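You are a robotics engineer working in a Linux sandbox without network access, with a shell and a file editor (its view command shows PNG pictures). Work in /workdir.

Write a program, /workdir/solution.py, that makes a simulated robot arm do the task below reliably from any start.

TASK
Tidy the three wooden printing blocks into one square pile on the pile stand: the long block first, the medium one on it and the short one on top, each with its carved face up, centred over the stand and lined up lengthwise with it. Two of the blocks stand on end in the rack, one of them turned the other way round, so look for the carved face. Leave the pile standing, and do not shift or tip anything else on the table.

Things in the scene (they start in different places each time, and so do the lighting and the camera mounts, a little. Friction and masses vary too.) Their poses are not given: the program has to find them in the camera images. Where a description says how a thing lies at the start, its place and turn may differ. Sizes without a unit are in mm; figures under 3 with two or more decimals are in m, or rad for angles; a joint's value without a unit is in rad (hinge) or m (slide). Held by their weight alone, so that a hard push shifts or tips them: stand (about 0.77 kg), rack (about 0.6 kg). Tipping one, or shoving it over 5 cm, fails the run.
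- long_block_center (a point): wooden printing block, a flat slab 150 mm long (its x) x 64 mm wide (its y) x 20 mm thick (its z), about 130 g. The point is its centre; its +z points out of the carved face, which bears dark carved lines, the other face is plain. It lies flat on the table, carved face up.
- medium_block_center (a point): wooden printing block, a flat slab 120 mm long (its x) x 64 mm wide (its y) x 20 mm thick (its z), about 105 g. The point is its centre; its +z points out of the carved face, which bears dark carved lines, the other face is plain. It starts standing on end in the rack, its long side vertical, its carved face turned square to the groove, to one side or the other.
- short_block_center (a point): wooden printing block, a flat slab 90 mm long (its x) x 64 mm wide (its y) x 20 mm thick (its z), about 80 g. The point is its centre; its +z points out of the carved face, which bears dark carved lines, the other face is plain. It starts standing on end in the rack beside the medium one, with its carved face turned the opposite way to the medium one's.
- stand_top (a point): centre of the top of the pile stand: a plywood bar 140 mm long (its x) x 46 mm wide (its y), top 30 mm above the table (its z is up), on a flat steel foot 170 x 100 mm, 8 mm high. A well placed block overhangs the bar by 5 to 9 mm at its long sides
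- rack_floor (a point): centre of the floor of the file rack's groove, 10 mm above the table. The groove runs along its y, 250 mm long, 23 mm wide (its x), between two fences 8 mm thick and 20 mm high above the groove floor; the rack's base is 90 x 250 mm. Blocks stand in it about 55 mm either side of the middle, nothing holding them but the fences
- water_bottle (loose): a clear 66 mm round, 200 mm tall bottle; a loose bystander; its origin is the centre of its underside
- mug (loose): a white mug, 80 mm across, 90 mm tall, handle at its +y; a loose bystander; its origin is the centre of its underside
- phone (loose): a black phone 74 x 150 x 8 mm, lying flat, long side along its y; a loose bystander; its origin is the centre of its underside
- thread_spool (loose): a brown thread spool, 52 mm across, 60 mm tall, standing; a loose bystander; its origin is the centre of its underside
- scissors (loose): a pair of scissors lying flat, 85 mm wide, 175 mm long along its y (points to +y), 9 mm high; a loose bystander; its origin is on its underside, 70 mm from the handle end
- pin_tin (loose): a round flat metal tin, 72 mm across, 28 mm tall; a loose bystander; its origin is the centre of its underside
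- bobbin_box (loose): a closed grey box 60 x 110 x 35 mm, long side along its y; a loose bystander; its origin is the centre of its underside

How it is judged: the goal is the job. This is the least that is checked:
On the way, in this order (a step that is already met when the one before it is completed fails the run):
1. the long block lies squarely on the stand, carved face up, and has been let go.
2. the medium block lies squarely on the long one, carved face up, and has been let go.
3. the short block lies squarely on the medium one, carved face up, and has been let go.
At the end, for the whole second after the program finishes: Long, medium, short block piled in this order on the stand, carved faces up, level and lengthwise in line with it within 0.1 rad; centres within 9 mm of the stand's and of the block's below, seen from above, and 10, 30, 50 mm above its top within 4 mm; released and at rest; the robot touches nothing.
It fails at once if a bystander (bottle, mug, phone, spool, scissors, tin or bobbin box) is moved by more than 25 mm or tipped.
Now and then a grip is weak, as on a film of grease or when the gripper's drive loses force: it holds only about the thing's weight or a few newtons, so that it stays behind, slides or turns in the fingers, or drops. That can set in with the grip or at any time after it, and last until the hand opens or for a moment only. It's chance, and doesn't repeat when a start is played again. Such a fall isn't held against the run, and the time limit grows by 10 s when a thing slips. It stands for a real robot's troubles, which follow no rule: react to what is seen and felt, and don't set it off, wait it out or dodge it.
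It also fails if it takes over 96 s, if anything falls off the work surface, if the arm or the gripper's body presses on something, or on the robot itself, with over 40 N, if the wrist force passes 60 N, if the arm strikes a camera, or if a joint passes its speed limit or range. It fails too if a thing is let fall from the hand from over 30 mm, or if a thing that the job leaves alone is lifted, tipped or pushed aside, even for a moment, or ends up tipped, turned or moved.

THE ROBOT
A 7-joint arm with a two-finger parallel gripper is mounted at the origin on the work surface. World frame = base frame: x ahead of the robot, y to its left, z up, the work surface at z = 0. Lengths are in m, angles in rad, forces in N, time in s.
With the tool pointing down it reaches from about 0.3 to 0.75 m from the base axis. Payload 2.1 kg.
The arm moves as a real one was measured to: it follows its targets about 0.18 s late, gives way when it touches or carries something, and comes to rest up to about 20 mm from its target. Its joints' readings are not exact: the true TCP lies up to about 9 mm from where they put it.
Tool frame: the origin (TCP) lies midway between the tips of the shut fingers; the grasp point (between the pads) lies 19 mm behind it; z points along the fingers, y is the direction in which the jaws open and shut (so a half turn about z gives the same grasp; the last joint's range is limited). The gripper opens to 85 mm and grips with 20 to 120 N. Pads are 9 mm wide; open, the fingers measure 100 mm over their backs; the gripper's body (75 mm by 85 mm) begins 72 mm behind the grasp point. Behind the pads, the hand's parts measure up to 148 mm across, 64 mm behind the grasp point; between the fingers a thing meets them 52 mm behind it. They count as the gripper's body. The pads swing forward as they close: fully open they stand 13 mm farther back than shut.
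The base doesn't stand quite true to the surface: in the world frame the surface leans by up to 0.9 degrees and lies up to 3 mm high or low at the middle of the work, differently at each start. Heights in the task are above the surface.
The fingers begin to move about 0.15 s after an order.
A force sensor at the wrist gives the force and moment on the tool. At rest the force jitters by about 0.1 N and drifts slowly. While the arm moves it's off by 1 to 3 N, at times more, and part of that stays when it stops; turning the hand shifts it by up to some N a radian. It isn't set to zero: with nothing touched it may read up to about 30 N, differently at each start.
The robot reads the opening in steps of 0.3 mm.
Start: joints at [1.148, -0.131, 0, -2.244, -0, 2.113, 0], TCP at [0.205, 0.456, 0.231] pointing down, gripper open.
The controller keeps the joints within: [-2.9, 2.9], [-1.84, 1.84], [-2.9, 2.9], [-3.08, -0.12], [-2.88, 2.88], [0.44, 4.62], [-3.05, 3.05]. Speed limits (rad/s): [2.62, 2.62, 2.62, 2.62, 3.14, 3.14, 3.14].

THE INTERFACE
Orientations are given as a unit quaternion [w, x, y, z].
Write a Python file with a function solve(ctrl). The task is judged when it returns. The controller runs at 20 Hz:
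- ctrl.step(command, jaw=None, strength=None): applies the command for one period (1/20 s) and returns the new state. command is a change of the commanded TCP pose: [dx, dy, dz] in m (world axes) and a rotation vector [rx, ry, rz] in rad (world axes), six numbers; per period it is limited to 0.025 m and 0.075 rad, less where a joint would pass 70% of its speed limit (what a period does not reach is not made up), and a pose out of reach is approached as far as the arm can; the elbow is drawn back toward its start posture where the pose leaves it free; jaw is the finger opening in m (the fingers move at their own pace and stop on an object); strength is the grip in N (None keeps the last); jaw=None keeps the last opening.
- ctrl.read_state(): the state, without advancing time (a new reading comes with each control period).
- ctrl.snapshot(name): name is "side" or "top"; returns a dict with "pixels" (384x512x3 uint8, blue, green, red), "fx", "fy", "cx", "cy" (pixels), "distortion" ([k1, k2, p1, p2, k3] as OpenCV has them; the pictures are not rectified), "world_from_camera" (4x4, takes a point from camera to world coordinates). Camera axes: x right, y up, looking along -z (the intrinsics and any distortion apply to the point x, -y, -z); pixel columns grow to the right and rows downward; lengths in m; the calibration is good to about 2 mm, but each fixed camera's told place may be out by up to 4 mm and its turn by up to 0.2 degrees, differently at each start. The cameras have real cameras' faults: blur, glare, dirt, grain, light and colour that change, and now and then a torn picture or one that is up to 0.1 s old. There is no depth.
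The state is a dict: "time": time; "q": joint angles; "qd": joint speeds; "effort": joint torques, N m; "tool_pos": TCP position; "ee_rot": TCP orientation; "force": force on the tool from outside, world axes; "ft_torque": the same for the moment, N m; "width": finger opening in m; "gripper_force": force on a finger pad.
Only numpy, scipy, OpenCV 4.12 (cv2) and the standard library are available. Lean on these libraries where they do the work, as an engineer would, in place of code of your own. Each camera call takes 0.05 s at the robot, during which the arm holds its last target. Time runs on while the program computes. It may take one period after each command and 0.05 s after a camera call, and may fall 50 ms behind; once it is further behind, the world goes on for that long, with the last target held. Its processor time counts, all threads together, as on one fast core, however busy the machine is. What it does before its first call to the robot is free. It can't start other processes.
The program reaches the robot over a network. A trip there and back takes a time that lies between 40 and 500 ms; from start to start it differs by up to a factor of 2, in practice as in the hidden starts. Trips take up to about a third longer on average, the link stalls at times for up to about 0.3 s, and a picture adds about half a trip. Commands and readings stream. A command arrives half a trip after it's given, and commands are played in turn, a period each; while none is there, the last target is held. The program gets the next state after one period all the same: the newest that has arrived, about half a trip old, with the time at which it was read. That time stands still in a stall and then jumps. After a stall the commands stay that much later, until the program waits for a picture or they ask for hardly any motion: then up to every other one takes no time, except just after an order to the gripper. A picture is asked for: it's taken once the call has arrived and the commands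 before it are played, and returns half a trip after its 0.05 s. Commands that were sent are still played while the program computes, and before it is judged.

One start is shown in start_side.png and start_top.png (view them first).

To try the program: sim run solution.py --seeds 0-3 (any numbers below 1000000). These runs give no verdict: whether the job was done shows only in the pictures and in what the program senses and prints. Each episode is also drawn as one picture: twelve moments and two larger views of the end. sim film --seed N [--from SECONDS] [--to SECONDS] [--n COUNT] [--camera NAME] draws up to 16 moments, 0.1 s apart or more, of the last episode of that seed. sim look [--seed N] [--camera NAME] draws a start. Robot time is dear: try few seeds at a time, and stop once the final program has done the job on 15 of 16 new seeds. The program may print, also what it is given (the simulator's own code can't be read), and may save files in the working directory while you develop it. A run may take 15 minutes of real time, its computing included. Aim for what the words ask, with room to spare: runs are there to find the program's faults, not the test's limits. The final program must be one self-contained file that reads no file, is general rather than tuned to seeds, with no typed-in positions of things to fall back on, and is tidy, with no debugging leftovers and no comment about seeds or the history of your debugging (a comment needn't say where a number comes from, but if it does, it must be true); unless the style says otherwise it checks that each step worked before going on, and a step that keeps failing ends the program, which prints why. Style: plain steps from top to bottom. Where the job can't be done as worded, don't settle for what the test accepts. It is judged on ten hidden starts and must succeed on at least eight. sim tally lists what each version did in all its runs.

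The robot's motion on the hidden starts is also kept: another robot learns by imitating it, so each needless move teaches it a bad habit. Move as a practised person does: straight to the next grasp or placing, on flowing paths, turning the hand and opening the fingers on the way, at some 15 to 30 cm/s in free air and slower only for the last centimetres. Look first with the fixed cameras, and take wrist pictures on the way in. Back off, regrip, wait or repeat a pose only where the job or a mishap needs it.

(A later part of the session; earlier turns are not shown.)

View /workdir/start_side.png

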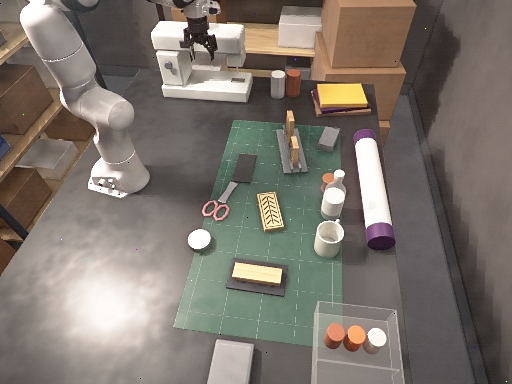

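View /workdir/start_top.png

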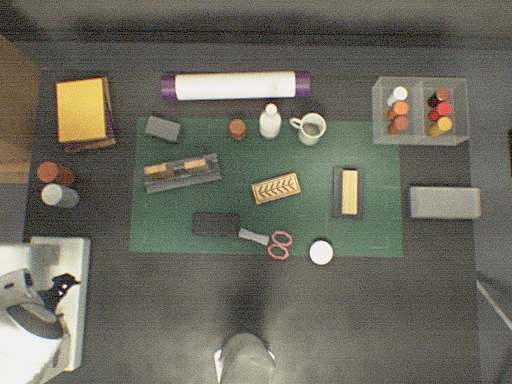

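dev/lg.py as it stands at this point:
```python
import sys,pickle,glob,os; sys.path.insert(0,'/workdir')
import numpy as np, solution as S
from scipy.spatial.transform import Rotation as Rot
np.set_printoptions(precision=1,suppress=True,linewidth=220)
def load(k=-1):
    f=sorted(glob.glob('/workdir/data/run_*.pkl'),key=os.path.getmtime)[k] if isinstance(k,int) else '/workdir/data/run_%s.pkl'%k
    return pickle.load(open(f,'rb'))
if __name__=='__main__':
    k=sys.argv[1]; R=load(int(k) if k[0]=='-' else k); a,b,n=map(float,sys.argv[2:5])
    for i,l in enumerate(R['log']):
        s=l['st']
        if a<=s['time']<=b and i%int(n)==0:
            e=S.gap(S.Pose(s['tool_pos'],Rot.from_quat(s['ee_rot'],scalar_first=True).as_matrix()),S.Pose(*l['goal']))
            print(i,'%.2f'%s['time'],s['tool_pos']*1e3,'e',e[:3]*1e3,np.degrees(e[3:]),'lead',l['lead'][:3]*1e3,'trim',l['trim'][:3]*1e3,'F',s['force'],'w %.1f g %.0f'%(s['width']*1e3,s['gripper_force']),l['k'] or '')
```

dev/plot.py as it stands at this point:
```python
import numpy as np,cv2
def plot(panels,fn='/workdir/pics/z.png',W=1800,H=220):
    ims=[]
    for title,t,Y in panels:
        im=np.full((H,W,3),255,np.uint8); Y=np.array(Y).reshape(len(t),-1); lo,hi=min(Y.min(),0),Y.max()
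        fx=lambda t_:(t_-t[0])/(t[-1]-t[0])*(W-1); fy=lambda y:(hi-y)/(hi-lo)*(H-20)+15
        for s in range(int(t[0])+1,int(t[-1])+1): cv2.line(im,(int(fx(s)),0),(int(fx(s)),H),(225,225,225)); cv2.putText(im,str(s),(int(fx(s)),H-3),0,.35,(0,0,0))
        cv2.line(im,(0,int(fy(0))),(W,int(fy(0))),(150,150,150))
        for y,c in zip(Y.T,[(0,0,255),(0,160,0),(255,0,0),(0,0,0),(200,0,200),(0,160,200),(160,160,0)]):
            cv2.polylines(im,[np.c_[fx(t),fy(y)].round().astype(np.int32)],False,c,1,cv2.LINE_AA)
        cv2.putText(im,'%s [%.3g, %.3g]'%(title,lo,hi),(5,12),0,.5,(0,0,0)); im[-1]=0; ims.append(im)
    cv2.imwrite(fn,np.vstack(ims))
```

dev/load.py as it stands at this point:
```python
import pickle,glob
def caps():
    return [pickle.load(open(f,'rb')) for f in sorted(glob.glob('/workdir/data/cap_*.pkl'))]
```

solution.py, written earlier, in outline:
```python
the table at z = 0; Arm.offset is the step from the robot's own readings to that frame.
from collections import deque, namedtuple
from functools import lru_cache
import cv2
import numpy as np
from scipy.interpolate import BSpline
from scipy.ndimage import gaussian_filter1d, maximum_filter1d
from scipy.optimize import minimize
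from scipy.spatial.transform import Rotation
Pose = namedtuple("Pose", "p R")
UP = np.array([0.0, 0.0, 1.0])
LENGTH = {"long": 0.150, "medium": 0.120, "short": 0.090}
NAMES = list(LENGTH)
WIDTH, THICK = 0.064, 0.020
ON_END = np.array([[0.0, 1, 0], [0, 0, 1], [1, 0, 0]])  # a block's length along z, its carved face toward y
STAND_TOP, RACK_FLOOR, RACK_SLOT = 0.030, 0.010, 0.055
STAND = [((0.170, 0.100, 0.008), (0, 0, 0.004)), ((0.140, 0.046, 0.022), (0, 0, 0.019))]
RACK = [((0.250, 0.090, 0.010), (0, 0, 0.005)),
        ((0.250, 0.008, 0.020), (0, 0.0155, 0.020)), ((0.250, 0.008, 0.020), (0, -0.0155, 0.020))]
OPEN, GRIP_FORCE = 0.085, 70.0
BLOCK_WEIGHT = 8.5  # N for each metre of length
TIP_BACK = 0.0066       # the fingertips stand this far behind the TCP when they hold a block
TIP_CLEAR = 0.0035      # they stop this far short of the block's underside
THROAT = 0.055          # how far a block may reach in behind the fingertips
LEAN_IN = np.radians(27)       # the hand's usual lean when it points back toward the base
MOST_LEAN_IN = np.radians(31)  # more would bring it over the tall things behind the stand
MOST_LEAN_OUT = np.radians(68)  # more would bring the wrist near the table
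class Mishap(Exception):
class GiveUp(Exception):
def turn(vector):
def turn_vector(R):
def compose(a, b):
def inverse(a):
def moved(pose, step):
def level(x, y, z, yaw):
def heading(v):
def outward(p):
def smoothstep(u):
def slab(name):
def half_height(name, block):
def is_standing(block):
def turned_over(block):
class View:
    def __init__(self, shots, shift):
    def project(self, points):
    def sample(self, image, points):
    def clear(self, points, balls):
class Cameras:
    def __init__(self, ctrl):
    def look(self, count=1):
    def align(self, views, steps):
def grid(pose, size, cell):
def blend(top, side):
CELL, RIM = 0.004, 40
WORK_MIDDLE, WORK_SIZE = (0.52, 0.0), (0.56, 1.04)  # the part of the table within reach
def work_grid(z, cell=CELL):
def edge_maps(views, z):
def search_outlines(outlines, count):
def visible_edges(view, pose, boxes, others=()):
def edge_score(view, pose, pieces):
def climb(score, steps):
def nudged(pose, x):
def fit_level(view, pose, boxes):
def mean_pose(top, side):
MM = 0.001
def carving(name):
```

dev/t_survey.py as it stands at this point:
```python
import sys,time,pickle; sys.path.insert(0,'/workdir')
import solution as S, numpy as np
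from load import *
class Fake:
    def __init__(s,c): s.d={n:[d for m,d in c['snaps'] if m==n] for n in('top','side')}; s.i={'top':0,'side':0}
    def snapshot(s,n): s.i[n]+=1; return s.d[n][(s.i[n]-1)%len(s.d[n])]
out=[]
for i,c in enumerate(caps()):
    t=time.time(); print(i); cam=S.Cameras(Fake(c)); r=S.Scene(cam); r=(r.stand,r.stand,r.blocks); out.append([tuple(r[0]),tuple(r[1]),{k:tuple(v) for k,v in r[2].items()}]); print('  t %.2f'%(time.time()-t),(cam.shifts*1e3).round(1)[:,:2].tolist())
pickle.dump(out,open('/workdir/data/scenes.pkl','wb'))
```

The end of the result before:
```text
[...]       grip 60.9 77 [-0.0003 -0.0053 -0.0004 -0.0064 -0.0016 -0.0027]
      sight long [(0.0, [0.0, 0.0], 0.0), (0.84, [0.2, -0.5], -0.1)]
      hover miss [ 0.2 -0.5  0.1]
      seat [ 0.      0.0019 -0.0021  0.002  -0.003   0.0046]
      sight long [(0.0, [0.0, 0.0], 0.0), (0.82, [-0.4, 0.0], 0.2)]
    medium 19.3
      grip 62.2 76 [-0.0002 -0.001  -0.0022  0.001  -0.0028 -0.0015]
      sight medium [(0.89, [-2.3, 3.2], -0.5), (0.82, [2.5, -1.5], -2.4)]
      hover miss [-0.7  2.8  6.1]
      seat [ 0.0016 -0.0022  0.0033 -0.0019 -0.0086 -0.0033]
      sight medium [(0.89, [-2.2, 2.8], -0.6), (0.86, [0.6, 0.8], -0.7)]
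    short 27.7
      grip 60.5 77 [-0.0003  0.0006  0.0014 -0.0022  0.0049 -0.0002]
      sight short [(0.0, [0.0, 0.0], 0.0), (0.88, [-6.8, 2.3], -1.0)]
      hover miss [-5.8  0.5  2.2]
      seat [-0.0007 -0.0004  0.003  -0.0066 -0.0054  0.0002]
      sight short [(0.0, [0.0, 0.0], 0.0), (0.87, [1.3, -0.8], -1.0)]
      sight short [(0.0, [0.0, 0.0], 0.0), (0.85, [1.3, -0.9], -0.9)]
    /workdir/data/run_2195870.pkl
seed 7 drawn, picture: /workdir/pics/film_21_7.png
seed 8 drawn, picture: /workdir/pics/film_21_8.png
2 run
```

```bash
cd /workdir; python3 dev/lg.py 2195870 5.5 7.0 1; cat > dev/pl.py <<'E'
from lg import *; from plot import plot
k=sys.argv[1]; L=load(int(k) if k[0]=='-' else k)['log']; T=np.array([l['st']['time'] for l in L]); P=np.array([l['st']['tool_pos'] for l in L]); G=np.array([l['goal'][0] for l in L]); F=np.array([l['st']['force'] for l in L])
V=np.array([S.kinematics(l['st']['q'])[1][:3]@l['st']['qd'] for l in L])
plot([('p',T,P),('err',T[3:],np.clip((P[3:]-G[:-3])*1e3,-15,15)),('v',T,np.c_[V,np.linalg.norm(V,axis=1)]),('F',T,F-F[0]),('qd',T,[l['st']['qd'] for l in L]),('w,g,trim',T,np.c_[[l['trim'][:3]*1e4 for l in L],[[l['st']['width']*1e3,l['st']['gripper_force']] for l in L]])],H=200)
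E
cd dev; python3 pl.py 2195805
```

View /workdir/pics/z.png

View /workdir/pics/film_21_7.png

```text
84 5.53 [ 517.3 -318.8   -0.1] e [-2.2 -2.2 18.6] [-0.4 -0.  -0.3] lead [ 5.7 -6.3 -2.9] trim [ 1.4 -0.1  0.9] F [-0.8  2.6  4.1] w 85.2 g 0 
85 5.58 [ 517.6 -318.3   -2.2] e [-2.  -1.7 18.4] [-0.4  0.  -0.3] lead [ 5.7 -6.3 -2.6] trim [1.5 0.1 0.7] F [-0.6  2.8  4.4] w 85.2 g 0 
86 5.63 [ 518.1 -317.4   -4.2] e [-1.5 -0.9 18.2] [-0.3  0.  -0.2] lead [ 5.8 -6.2 -1.8] trim [1.7 0.2 0.6] F [-0.6  2.9  5.3] w 85.2 g 0 
87 5.68 [ 518.7 -316.6   -6.3] e [-0.9 -0.  17.7] [-0.3  0.  -0.1] lead [ 5.7 -6.2 -0.7] trim [1.7 0.2 0.4] F [-0.6  3.   4.4] w 85.2 g 0 
88 5.73 [ 519.2 -315.8   -8.6] e [-0.4  0.8 16.7] [-0.2 -0.  -0.1] lead [ 5.6 -6.1  0.5] trim [1.8 0.2 0.2] F [-1.1  3.3  5.6] w 85.2 g 1 
89 5.78 [ 519.5 -316.2   -8.6] e [-0.1  0.4 17.6] [-0.3 -0.  -0.2] lead [ 5.5 -6.   1.6] trim [1.8 0.2 0.1] F [-0.5  3.2  6.3] w 85.2 g 0 
90 5.83 [ 519.9 -316.3   -8.8] e [ 0.3  0.2 18. ] [-0.2 -0.1 -0.1] lead [ 5.3 -5.9  2.4] trim [ 1.8  0.2 -0.3] F [-3.8  7.4 15.4] w 85.2 g 5 
91 5.88 [ 520.  -316.3   -8.8] e [ 0.1  0.  -0.4] [-0.2 -0.1 -0.2] lead [-0.  -3.8 10.2] trim [ 1.8  0.2 -0.7] F [-5.4  6.8 16.8] w 85.2 g 6 {'jaw': 0.0, 'strength': 70.0}
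92 5.93 [ 520.  -316.3   -8.8] e [ 0.2  0.  -1.3] [-0.2 -0.1 -0.3] lead [-1.4 -1.4 13.3] trim [ 1.8  0.2 -0.7] F [-5.8  6.7 18.7] w 85.2 g 7 
93 5.98 [ 520.1 -316.3   -8.8] e [ 0.2  0.  -2.6] [-0.1 -0.1 -0.3] lead [-3.5  0.1 16.5] trim [ 1.8  0.2 -0.7] F [-5.9  6.6 19.8] w 85.2 g 7 
94 6.03 [ 520.1 -316.3   -8.8] e [ 0.2  0.  -4.2] [-0.1 -0.1 -0.4] lead [-5.1  1.  16.4] trim [ 1.8  0.2 -0.7] F [-6.1  6.5 20.4] w 85.2 g 8 
95 6.08 [ 520.1 -316.3   -8.8] e [ 0.2  0.  -6. ] [-0.1 -0.1 -0.4] lead [-6.7  1.9 15.1] trim [ 1.8  0.2 -0.7] F [-6.1  6.6 20.7] w 85.2 g 8 
96 6.13 [ 520.1 -316.3   -8.8] e [ 0.2  0.1 -7.7] [-0.  -0.1 -0.4] lead [-7.7  2.3 13. ] trim [ 1.8  0.2 -0.7] F [-5.8  6.5 20.8] w 85.2 g 8 
97 6.18 [ 520.1 -316.3   -8.7] e [ 0.2  0.1 -8.9] [ 0.  -0.1 -0.4] lead [-7.7  2.2 10.7] trim [ 1.8  0.2 -0.7] F [-5.8  6.4 20.9] w 85.2 g 8 
98 6.23 [ 520.3 -316.4   -8.3] e [ 0.4 -0.  -9.2] [ 0.  -0.1 -0.4] lead [-7.5  2.1  8.9] trim [ 1.8  0.2 -0.7] F [-3.2  5.2  8.1] w 85.2 g 2 
99 6.28 [ 520.4 -316.6   -8. ] e [ 0.5 -0.2 -9.2] [ 0.  -0.2 -0.3] lead [-7.3  1.9  8.1] trim [ 1.8  0.2 -0.7] F [-9.9  0.6 24.4] w 83.8 g 12 
100 6.33 [ 518.9 -319.3   -5.1] e [-1.  -3.  -6.4] [-0.2  0.  -0.3] lead [-7.   1.7  7.8] trim [ 1.8  0.2 -0.7] F [-0.4  3.2  5. ] w 76.6 g 0 
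101 6.38 [ 518.8 -319.8   -2.6] e [-1.1 -3.4 -3.8] [-0.1 -0.  -0.3] lead [-6.6  1.4  9.4] trim [ 1.8  0.2 -0.7] F [-0.5  2.9  4.6] w 69.1 g 0 
102 6.43 [ 519.2 -319.5   -0.5] e [-0.7 -3.2 -1.7] [ 0.  -0.1 -0.3] lead [-6.5  1.3  9.2] trim [ 1.8  0.2 -0.7] F [-0.8  2.4  5.5] w 61.9 g 47 
103 6.48 [ 519.5 -319.1    1.2] e [-0.4 -2.7 -0. ] [ 0.1 -0.1 -0.2] lead [-6.3  1.2  9. ] trim [ 1.8  0.2 -0.7] F [-0.3  2.4  4.3] w 60.9 g 77 
104 6.53 [ 519.7 -318.2    1.8] e [-0.2 -1.8  0.4] [ 0.2 -0.1 -0.2] lead [-4.5  0.1 13.6] trim [ 1.8  0.2 -0.7] F [-0.8  2.6  3.8] w 60.9 g 77 
105 6.58 [ 519.7 -317.3    1.5] e [ 0.1  0.9 -0.3] [ 0.2 -0.  -0.1] lead [-2.8 -2.3 12.1] trim [ 1.8  0.3 -0.7] F [-0.1  2.8  3.2] w 60.9 g 77 
106 6.62 [ 519.6 -316.4    1. ] e [-0.1  1.8 -0.8] [ 0.3  0.  -0.1] lead [-2.3 -1.4 12.1] trim [ 1.8  0.3 -0.7] F [-0.1  3.4  3.5] w 60.9 g 77 
107 6.68 [ 519.3 -315.4    0.3] e [-0.3  2.8 -1.4] [0.3 0.1 0. ] lead [-2.5 -1.3 12.3] trim [ 1.8  0.3 -0.7] F [-0.8  3.5  3.3] w 62.2 g 42 
108 6.73 [ 519.3 -314.9    0. ] e [-0.4  3.3 -1.7] [0.3 0.2 0. ] lead [-2.6 -1.3 12.4] trim [ 1.8  0.3 -0.7] F [-0.4  3.   3.5] w 62.9 g 27 
109 6.78 [ 519.2 -314.6   -0.2] e [-0.5  3.6 -2. ] [0.3 0.2 0. ] lead [-2.6 -1.2 12.2] trim [ 1.8  0.3 -0.7] F [-0.4  2.9  5.1] w 62.9 g 22 
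110 6.83 [ 519.1 -314.6   -0.2] e [-0.5  3.6 -2. ] [0.3 0.2 0. ] lead [-2.7 -1.3 12. ] trim [ 1.8  0.3 -0.7] F [-0.1  3.   4.4] w 62.9 g 22 
111 6.88 [ 519.1 -314.7   -0.1] e [-0.5  3.5 -1.9] [0.3 0.2 0. ] lead [-2.7 -1.3 11.8] trim [ 1.8  0.3 -0.7] F [-0.4  3.1  3.2] w 62.9 g 21 
112 6.93 [ 519.2 -314.9    0.2] e [-0.5  3.3 -1.5] [0.3 0.2 0. ] lead [-2.7 -1.3 11.6] trim [ 1.8  0.3 -0.7] F [0.  3.4 3.3] w 62.9 g 21 
113 6.98 [ 519.1 -315.5    0.6] e [-0.6  2.7 -1.1] [0.3 0.2 0. ] lead [-4.5 -0.3  7.2] trim [ 1.8  0.3 -0.7] F [-0.4  3.1  3.3] w 62.9 g 21 {'jaw': 0.085}
```

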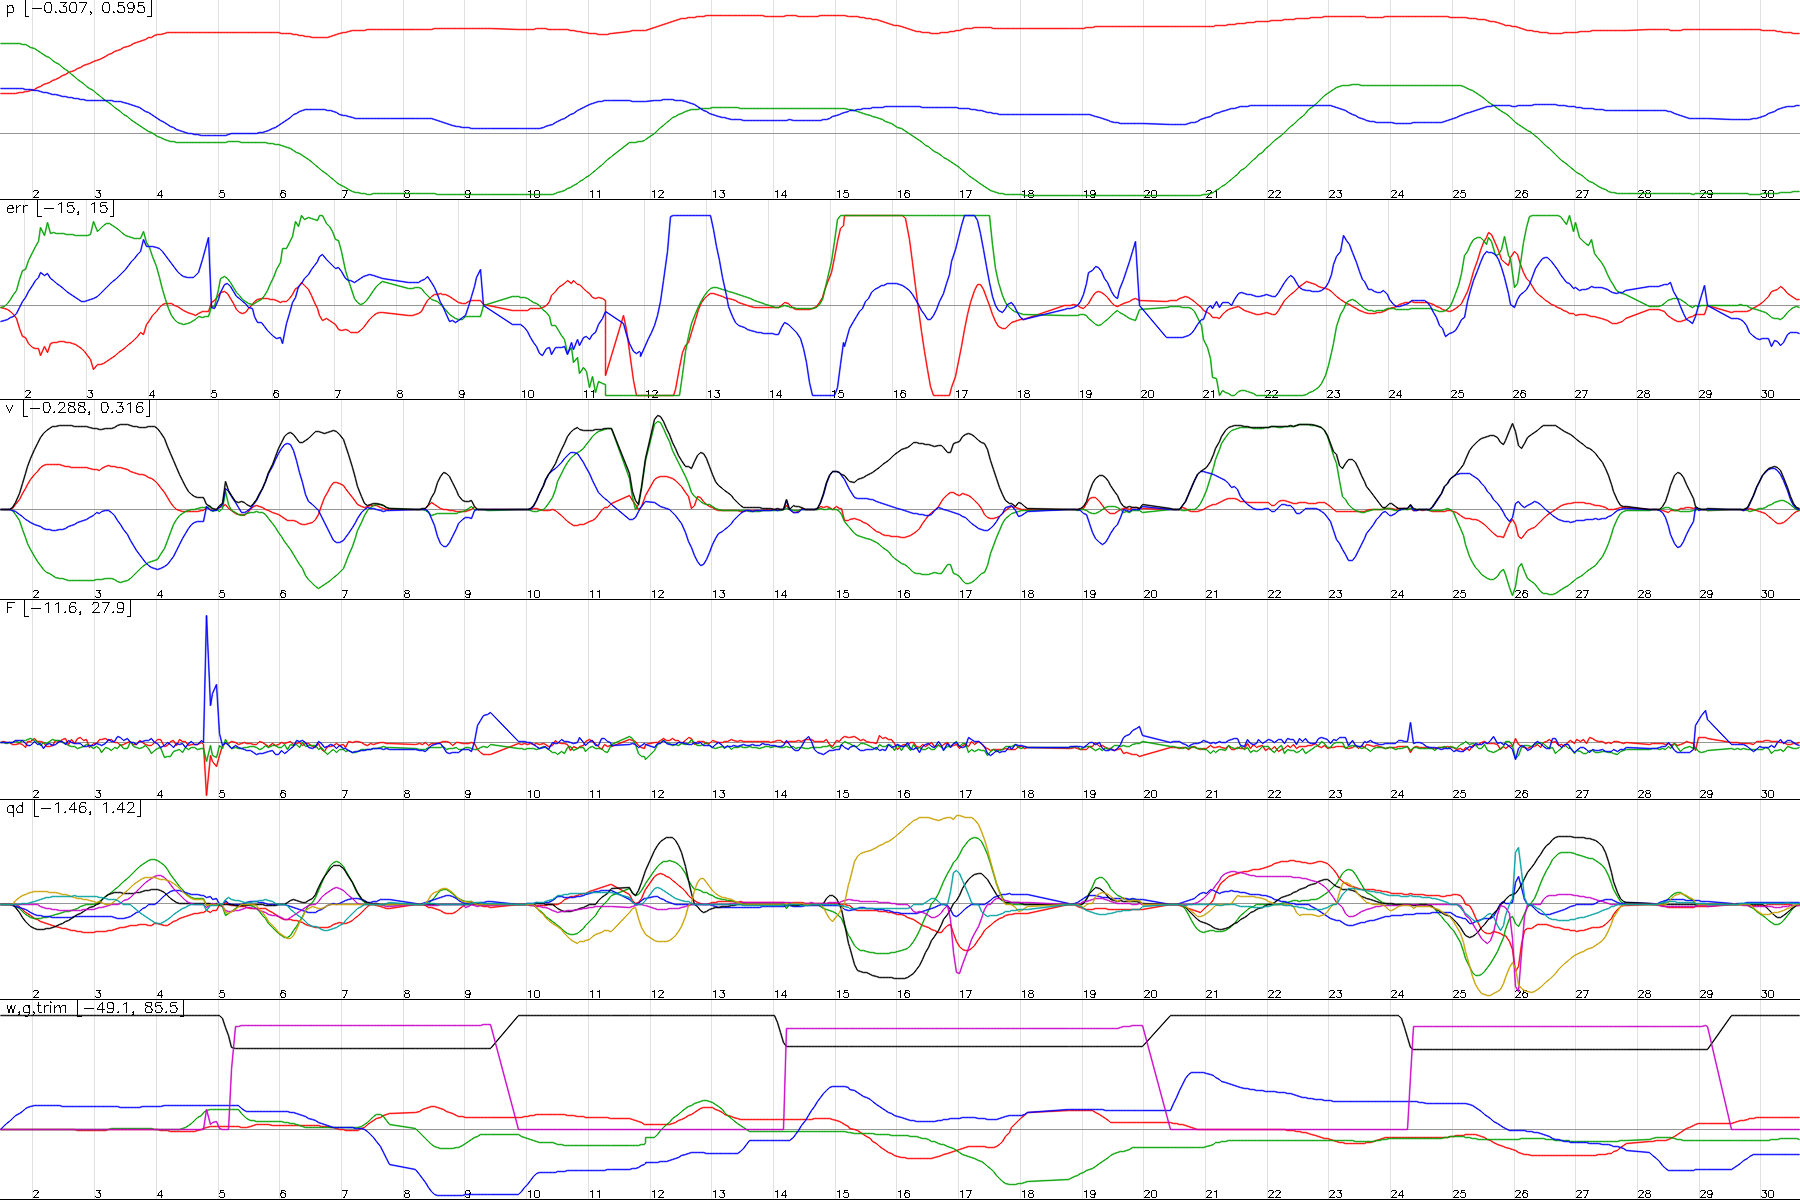

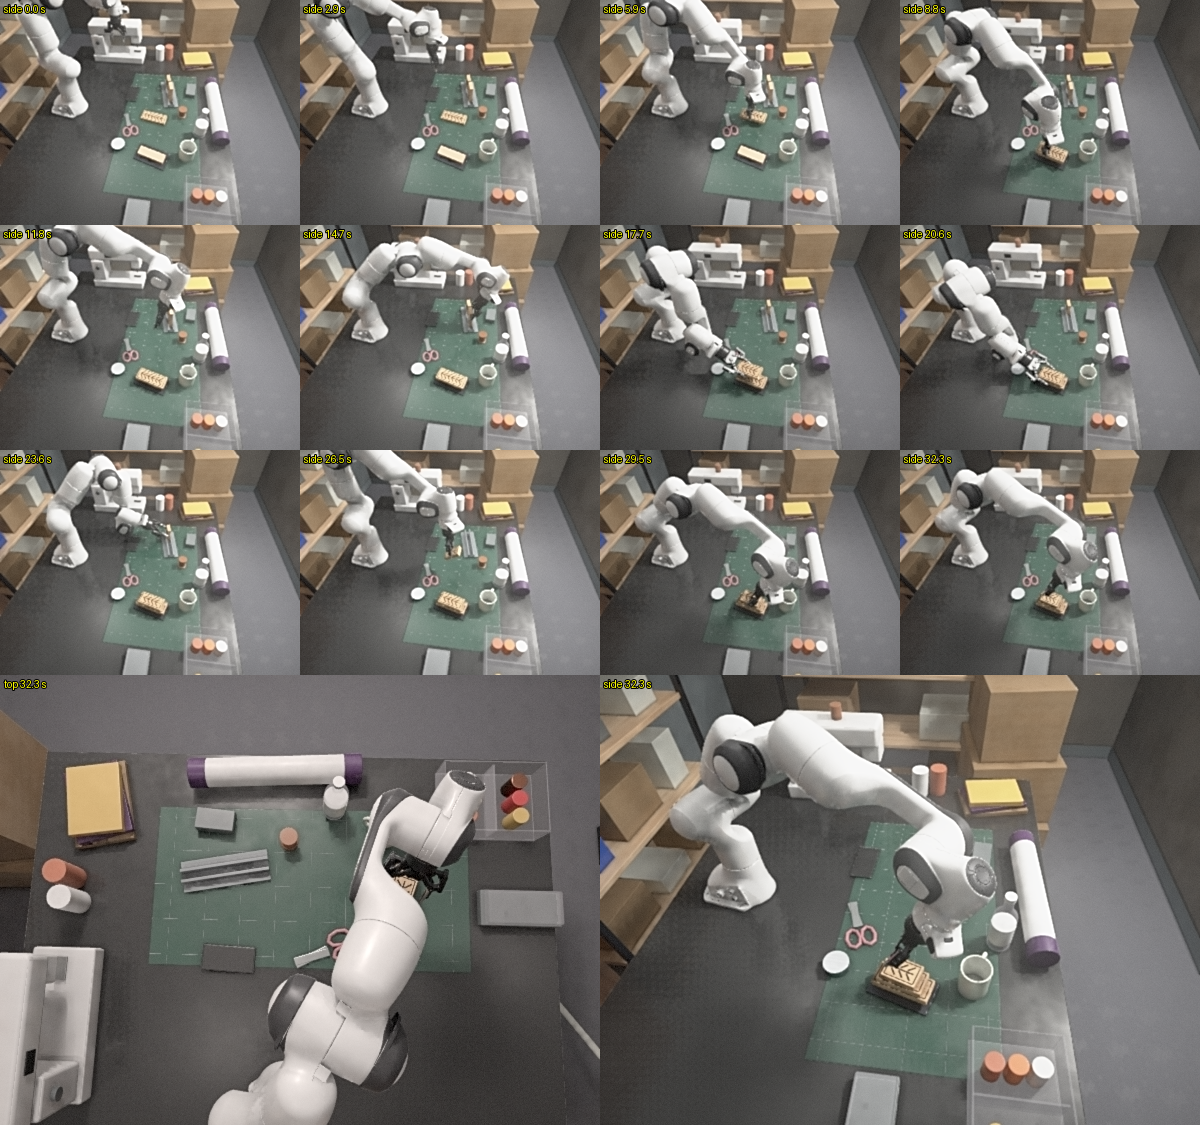

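```bash
cd /workdir/dev; python3 lg.py 2195870 10.7 11.4 1 | cut -c1-12,110-; cat > t5.py <<'E'
import sys,pickle,cv2,copy; sys.path.insert(0,'/workdir')
import solution as S, numpy as np
from load import *
np.set_printoptions(precision=1,suppress=True,linewidth=200)
sc=pickle.load(open('/workdir/data/scenes.pkl','rb')); R=[]
def green(v,shots):
    w=copy.copy(v); bgr=np.mean([s['pixels'] for s in shots],0,dtype=np.float32); g=cv2.transform(bgr,np.array([[-.7,1.4,-.7],[0,0,0],[0,0,0]]))
    g=cv2.GaussianBlur(g,(0,0),.8); w.slopes=[cv2.Sobel(g,-1,*d,ksize=1,scale=.5) for d in((1,0),(0,1))]; return w
def fit(view,pose,boxes,mode):
    pieces=S.visible_edges(view,pose,boxes); size,c=boxes[-1]
    swell=(pieces[...,2:]>-1)*((np.abs(pieces[...,:1])<size[0]/2+1e-4)&(np.abs(pieces[...,1:2])<size[1]/2+1e-4)).all(1,keepdims=True)*pieces*[2/size[0],2/size[1],0]
    _,x=S.climb(lambda x:S.edge_score(view,S.nudged(pose,x),pieces+x[3]*swell)-mode*x[3]**2,[.003,.003,.035,.001]); return S.nudged(pose,x)
for i,c in enumerate(caps()):
    sh=[[d for n,d in c['snaps'] if n==nm] for nm in('top','side')]; V=[S.View(s,np.zeros(3)) for s in sh]
    st=S.Pose(*sc[i][0]); lg=S.Pose(*sc[i][2]['long']); L=[S.match_carving(v,'long',lg,.012)[1].p for v in V]; dl=L[1]-L[0]
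    row=[]
    for v,s in zip(V,sh):
        p0=S.fit_level(v,st,S.STAND); row.append([p0.p,S.fit_level(v,p0,S.STAND[:1]).p,S.fit_level(green(v,s),p0,S.STAND[:1]).p,fit(v,p0,S.STAND,4000).p,fit(v,p0,S.STAND[1:],1000).p])
    row=np.array(row); row[1]-=dl; row=(row-np.median(row[1],0))[...,:2]*1e3; R.append(row); print(i,'top x',row[0,:,0],'side x',row[1,:,0],'top y',row[0,:,1]-np.median(row[0,:,1]),'side y',row[1,:,1])
R=np.array(R); R[:,0,:,1]-=np.median(R[:,0,:,1],1)[:,None]; print(R.mean(0).transpose(2,0,1),R.std(0).transpose(2,0,1))
E
python3 t5.py
```

```text
176 10.73 [ .3] F [-1.9  3.6 13. ] w 62.9 g 22 
177 10.78 [ .3] F [-0.   3.3  3.8] w 60.9 g 77 
178 10.83 [ .3] F [-0.4  2.9  4. ] w 60.9 g 77 
179 10.88 [ .3] F [-0.2  2.9  3. ] w 60.9 g 77 
180 10.93 [ .3] F [-0.8  3.   3.2] w 60.9 g 77 
181 10.98 [ .3] F [-0.8  3.4  3.7] w 60.9 g 77 
182 11.02 [ .3] F [-0.4  3.6  4. ] w 60.9 g 77 
183 11.02 [ .3] F [-0.4  3.6  4. ] w 60.9 g 77 
184 11.02 [ .3] F [-0.4  3.6  4. ] w 60.9 g 77 
185 11.02 [ .3] F [-0.4  3.6  4. ] w 60.9 g 77 
186 11.23 [ .3] F [-0.6  3.4  3.1] w 60.9 g 77 
187 11.28 [ .3] F [-0.4  3.5  3.5] w 60.9 g 77 
188 11.33 [ .3] F [-0.5  3.3  3.4] w 60.9 g 77 {'jaw': 0.085}
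189 11.38 [ .3] F [-0.4  3.2  3.2] w 60.9 g 77 
0 top x [-0.1 -7.2 -0.8  0.1 -0.2] side x [-0.2  5.3  0.   3.5 -0.5] top y [ 0.   2.1  0.1 -0.9 -0.1] side y [ 1.5  0.  -1.5 -0.4  0.6]
1 top x [ 0.4 -4.6  0.  -0.1  0.7] side x [-0.3  0.   3.2  0.  -1.5] top y [ 0.   3.9 -1.3  0.  -1.4] side y [ 0.3  0.  -3.9 -0.2  0.3]
2 top x [2.1 0.9 3.2 1.9 3.6] side x [ 0.   1.6 -2.2 -1.8  0.6] top y [-0.3 -2.7  1.3  0.   0.8] side y [ 0.5 -0.6 -8.   0.3  0. ]
3 top x [ 0.4 -5.7  0.8  0.4  1.3] side x [-0.   0.   0.7 -0.   0.1] top y [ 0.  -1.2 -0.   0.   0. ] side y [ 0.4  0.5 -1.9  0.  -0.1]
4 top x [-3.5 -4.  -3.1 -3.7 -3. ] side x [ 0.2  1.6 -1.3  0.  -2.6] top y [ 0.   0.5 -0.5  0.  -0.8] side y [ 0.4  0.  -0.6 -0.   0.8]
5 top x [-1.7 -5.8  1.  -1.7  1.2] side x [-0.9 -1.1  0.2  0.3  0. ] top y [ 0.8 -0.5 -0.2  0.6  0. ] side y [ 0.3  0.4 -1.7 -0.3  0. ]
6 top x [-3.  -2.6 -3.6 -2.9 -2.7] side x [ 0.2  2.2 -3.3  0.  -2.6] top y [ 0.1  1.8 -0.4  0.  -0.7] side y [ 0.2 -0.7 -1.1  0.   0.9]
7 top x [-1.  -1.3 -0.4 -0.4 -0.4] side x [-1.9  0.   0.6 -2.2  0. ] top y [ 0.6 -1.5 -0.5  0.   0. ] side y [ 0.3  0.  -1.8 -0.3  0.2]
8 top x [-1.4 -1.6 -1.8 -1.7 -1.2] side x [ 0.8  2.2 -1.3  0.  -2.4] top y [ 0.   0.3 -0.5  0.  -0.6] side y [ 0.4 -0.8 -0.1  0.   1.9]
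9 top x [-3.  -7.2 -1.4 -3.1 -0.2] side x [ 0.2  0.  -0.6 -0.3  0.9] top y [ 0.   0.1  0.1 -0.1 -0.7] side y [ 0.3  0.9 -3.4  0.  -0.3]
10 top x [-1.8 -0.9 -3.  -1.2 -2. ] side x [-0.4  0.   0.   0.4 -0.5] top y [ 0.  -0.2  2.6 -1.1  0.4] side y [ 0.   0.1 -2.6  0.2 -0.3]
11 top x [ -1.4 -10.1  -1.6  -1.5  -1. ] side x [ 0.1  1.6 -1.8  0.  -1.6] top y [ 0.   2.5  0.1 -0.1 -0.5] side y [ 0.6  0.7 -2.5 -0.   0. ]
12 top x [-3.2 -2.8 -2.2 -2.6 -2.2] side x [ 0.4  1.5 -1.8  0.  -2.2] top y [-0.5 -3.1  0.   0.   0. ] side y [ 0.4 -0.9 -0.   0.   2.1]
13 top x [-4.  -6.7 -1.7 -4.1 -1.4] side x [-0.1  0.1  0.2  0.  -0.5] top y [ 0.  -0.9  3.2 -0.7  0.9] side y [ 0.   0.  -2.1 -0.5  0.4]
14 top x [-1.9 -2.8 -0.9 -2.  -1.4] side x [ 0.   0.3 -0.2  0.2 -0.1] top y [ 0.  -1.1  2.8 -0.6  0.5] side y [ 0.4  0.8 -3.1  0.  -0.4]
15 top x [-0.7 -0.6 -1.9 -0.8 -0.9] side x [ 0.5  1.4 -1.9  0.  -1.6] top y [-0.4  0.   0.4  0.  -0.3] side y [ 0.  -0.4 -1.5  0.1  0.1]
[[[-1.5 -3.9 -1.1 -1.5 -0.6]
  [-0.1  1.  -0.6  0.  -0.9]]

 [[ 0.  -0.   0.5 -0.2 -0.2]
  [ 0.4 -0.  -2.2 -0.1  0.4]]] [[[1.6 2.9 1.7 1.6 1.6]
  [0.6 1.4 1.5 1.1 1.1]]

 [[0.3 1.8 1.3 0.4 0.6]
  [0.3 0.5 1.8 0.2 0.7]]]
```

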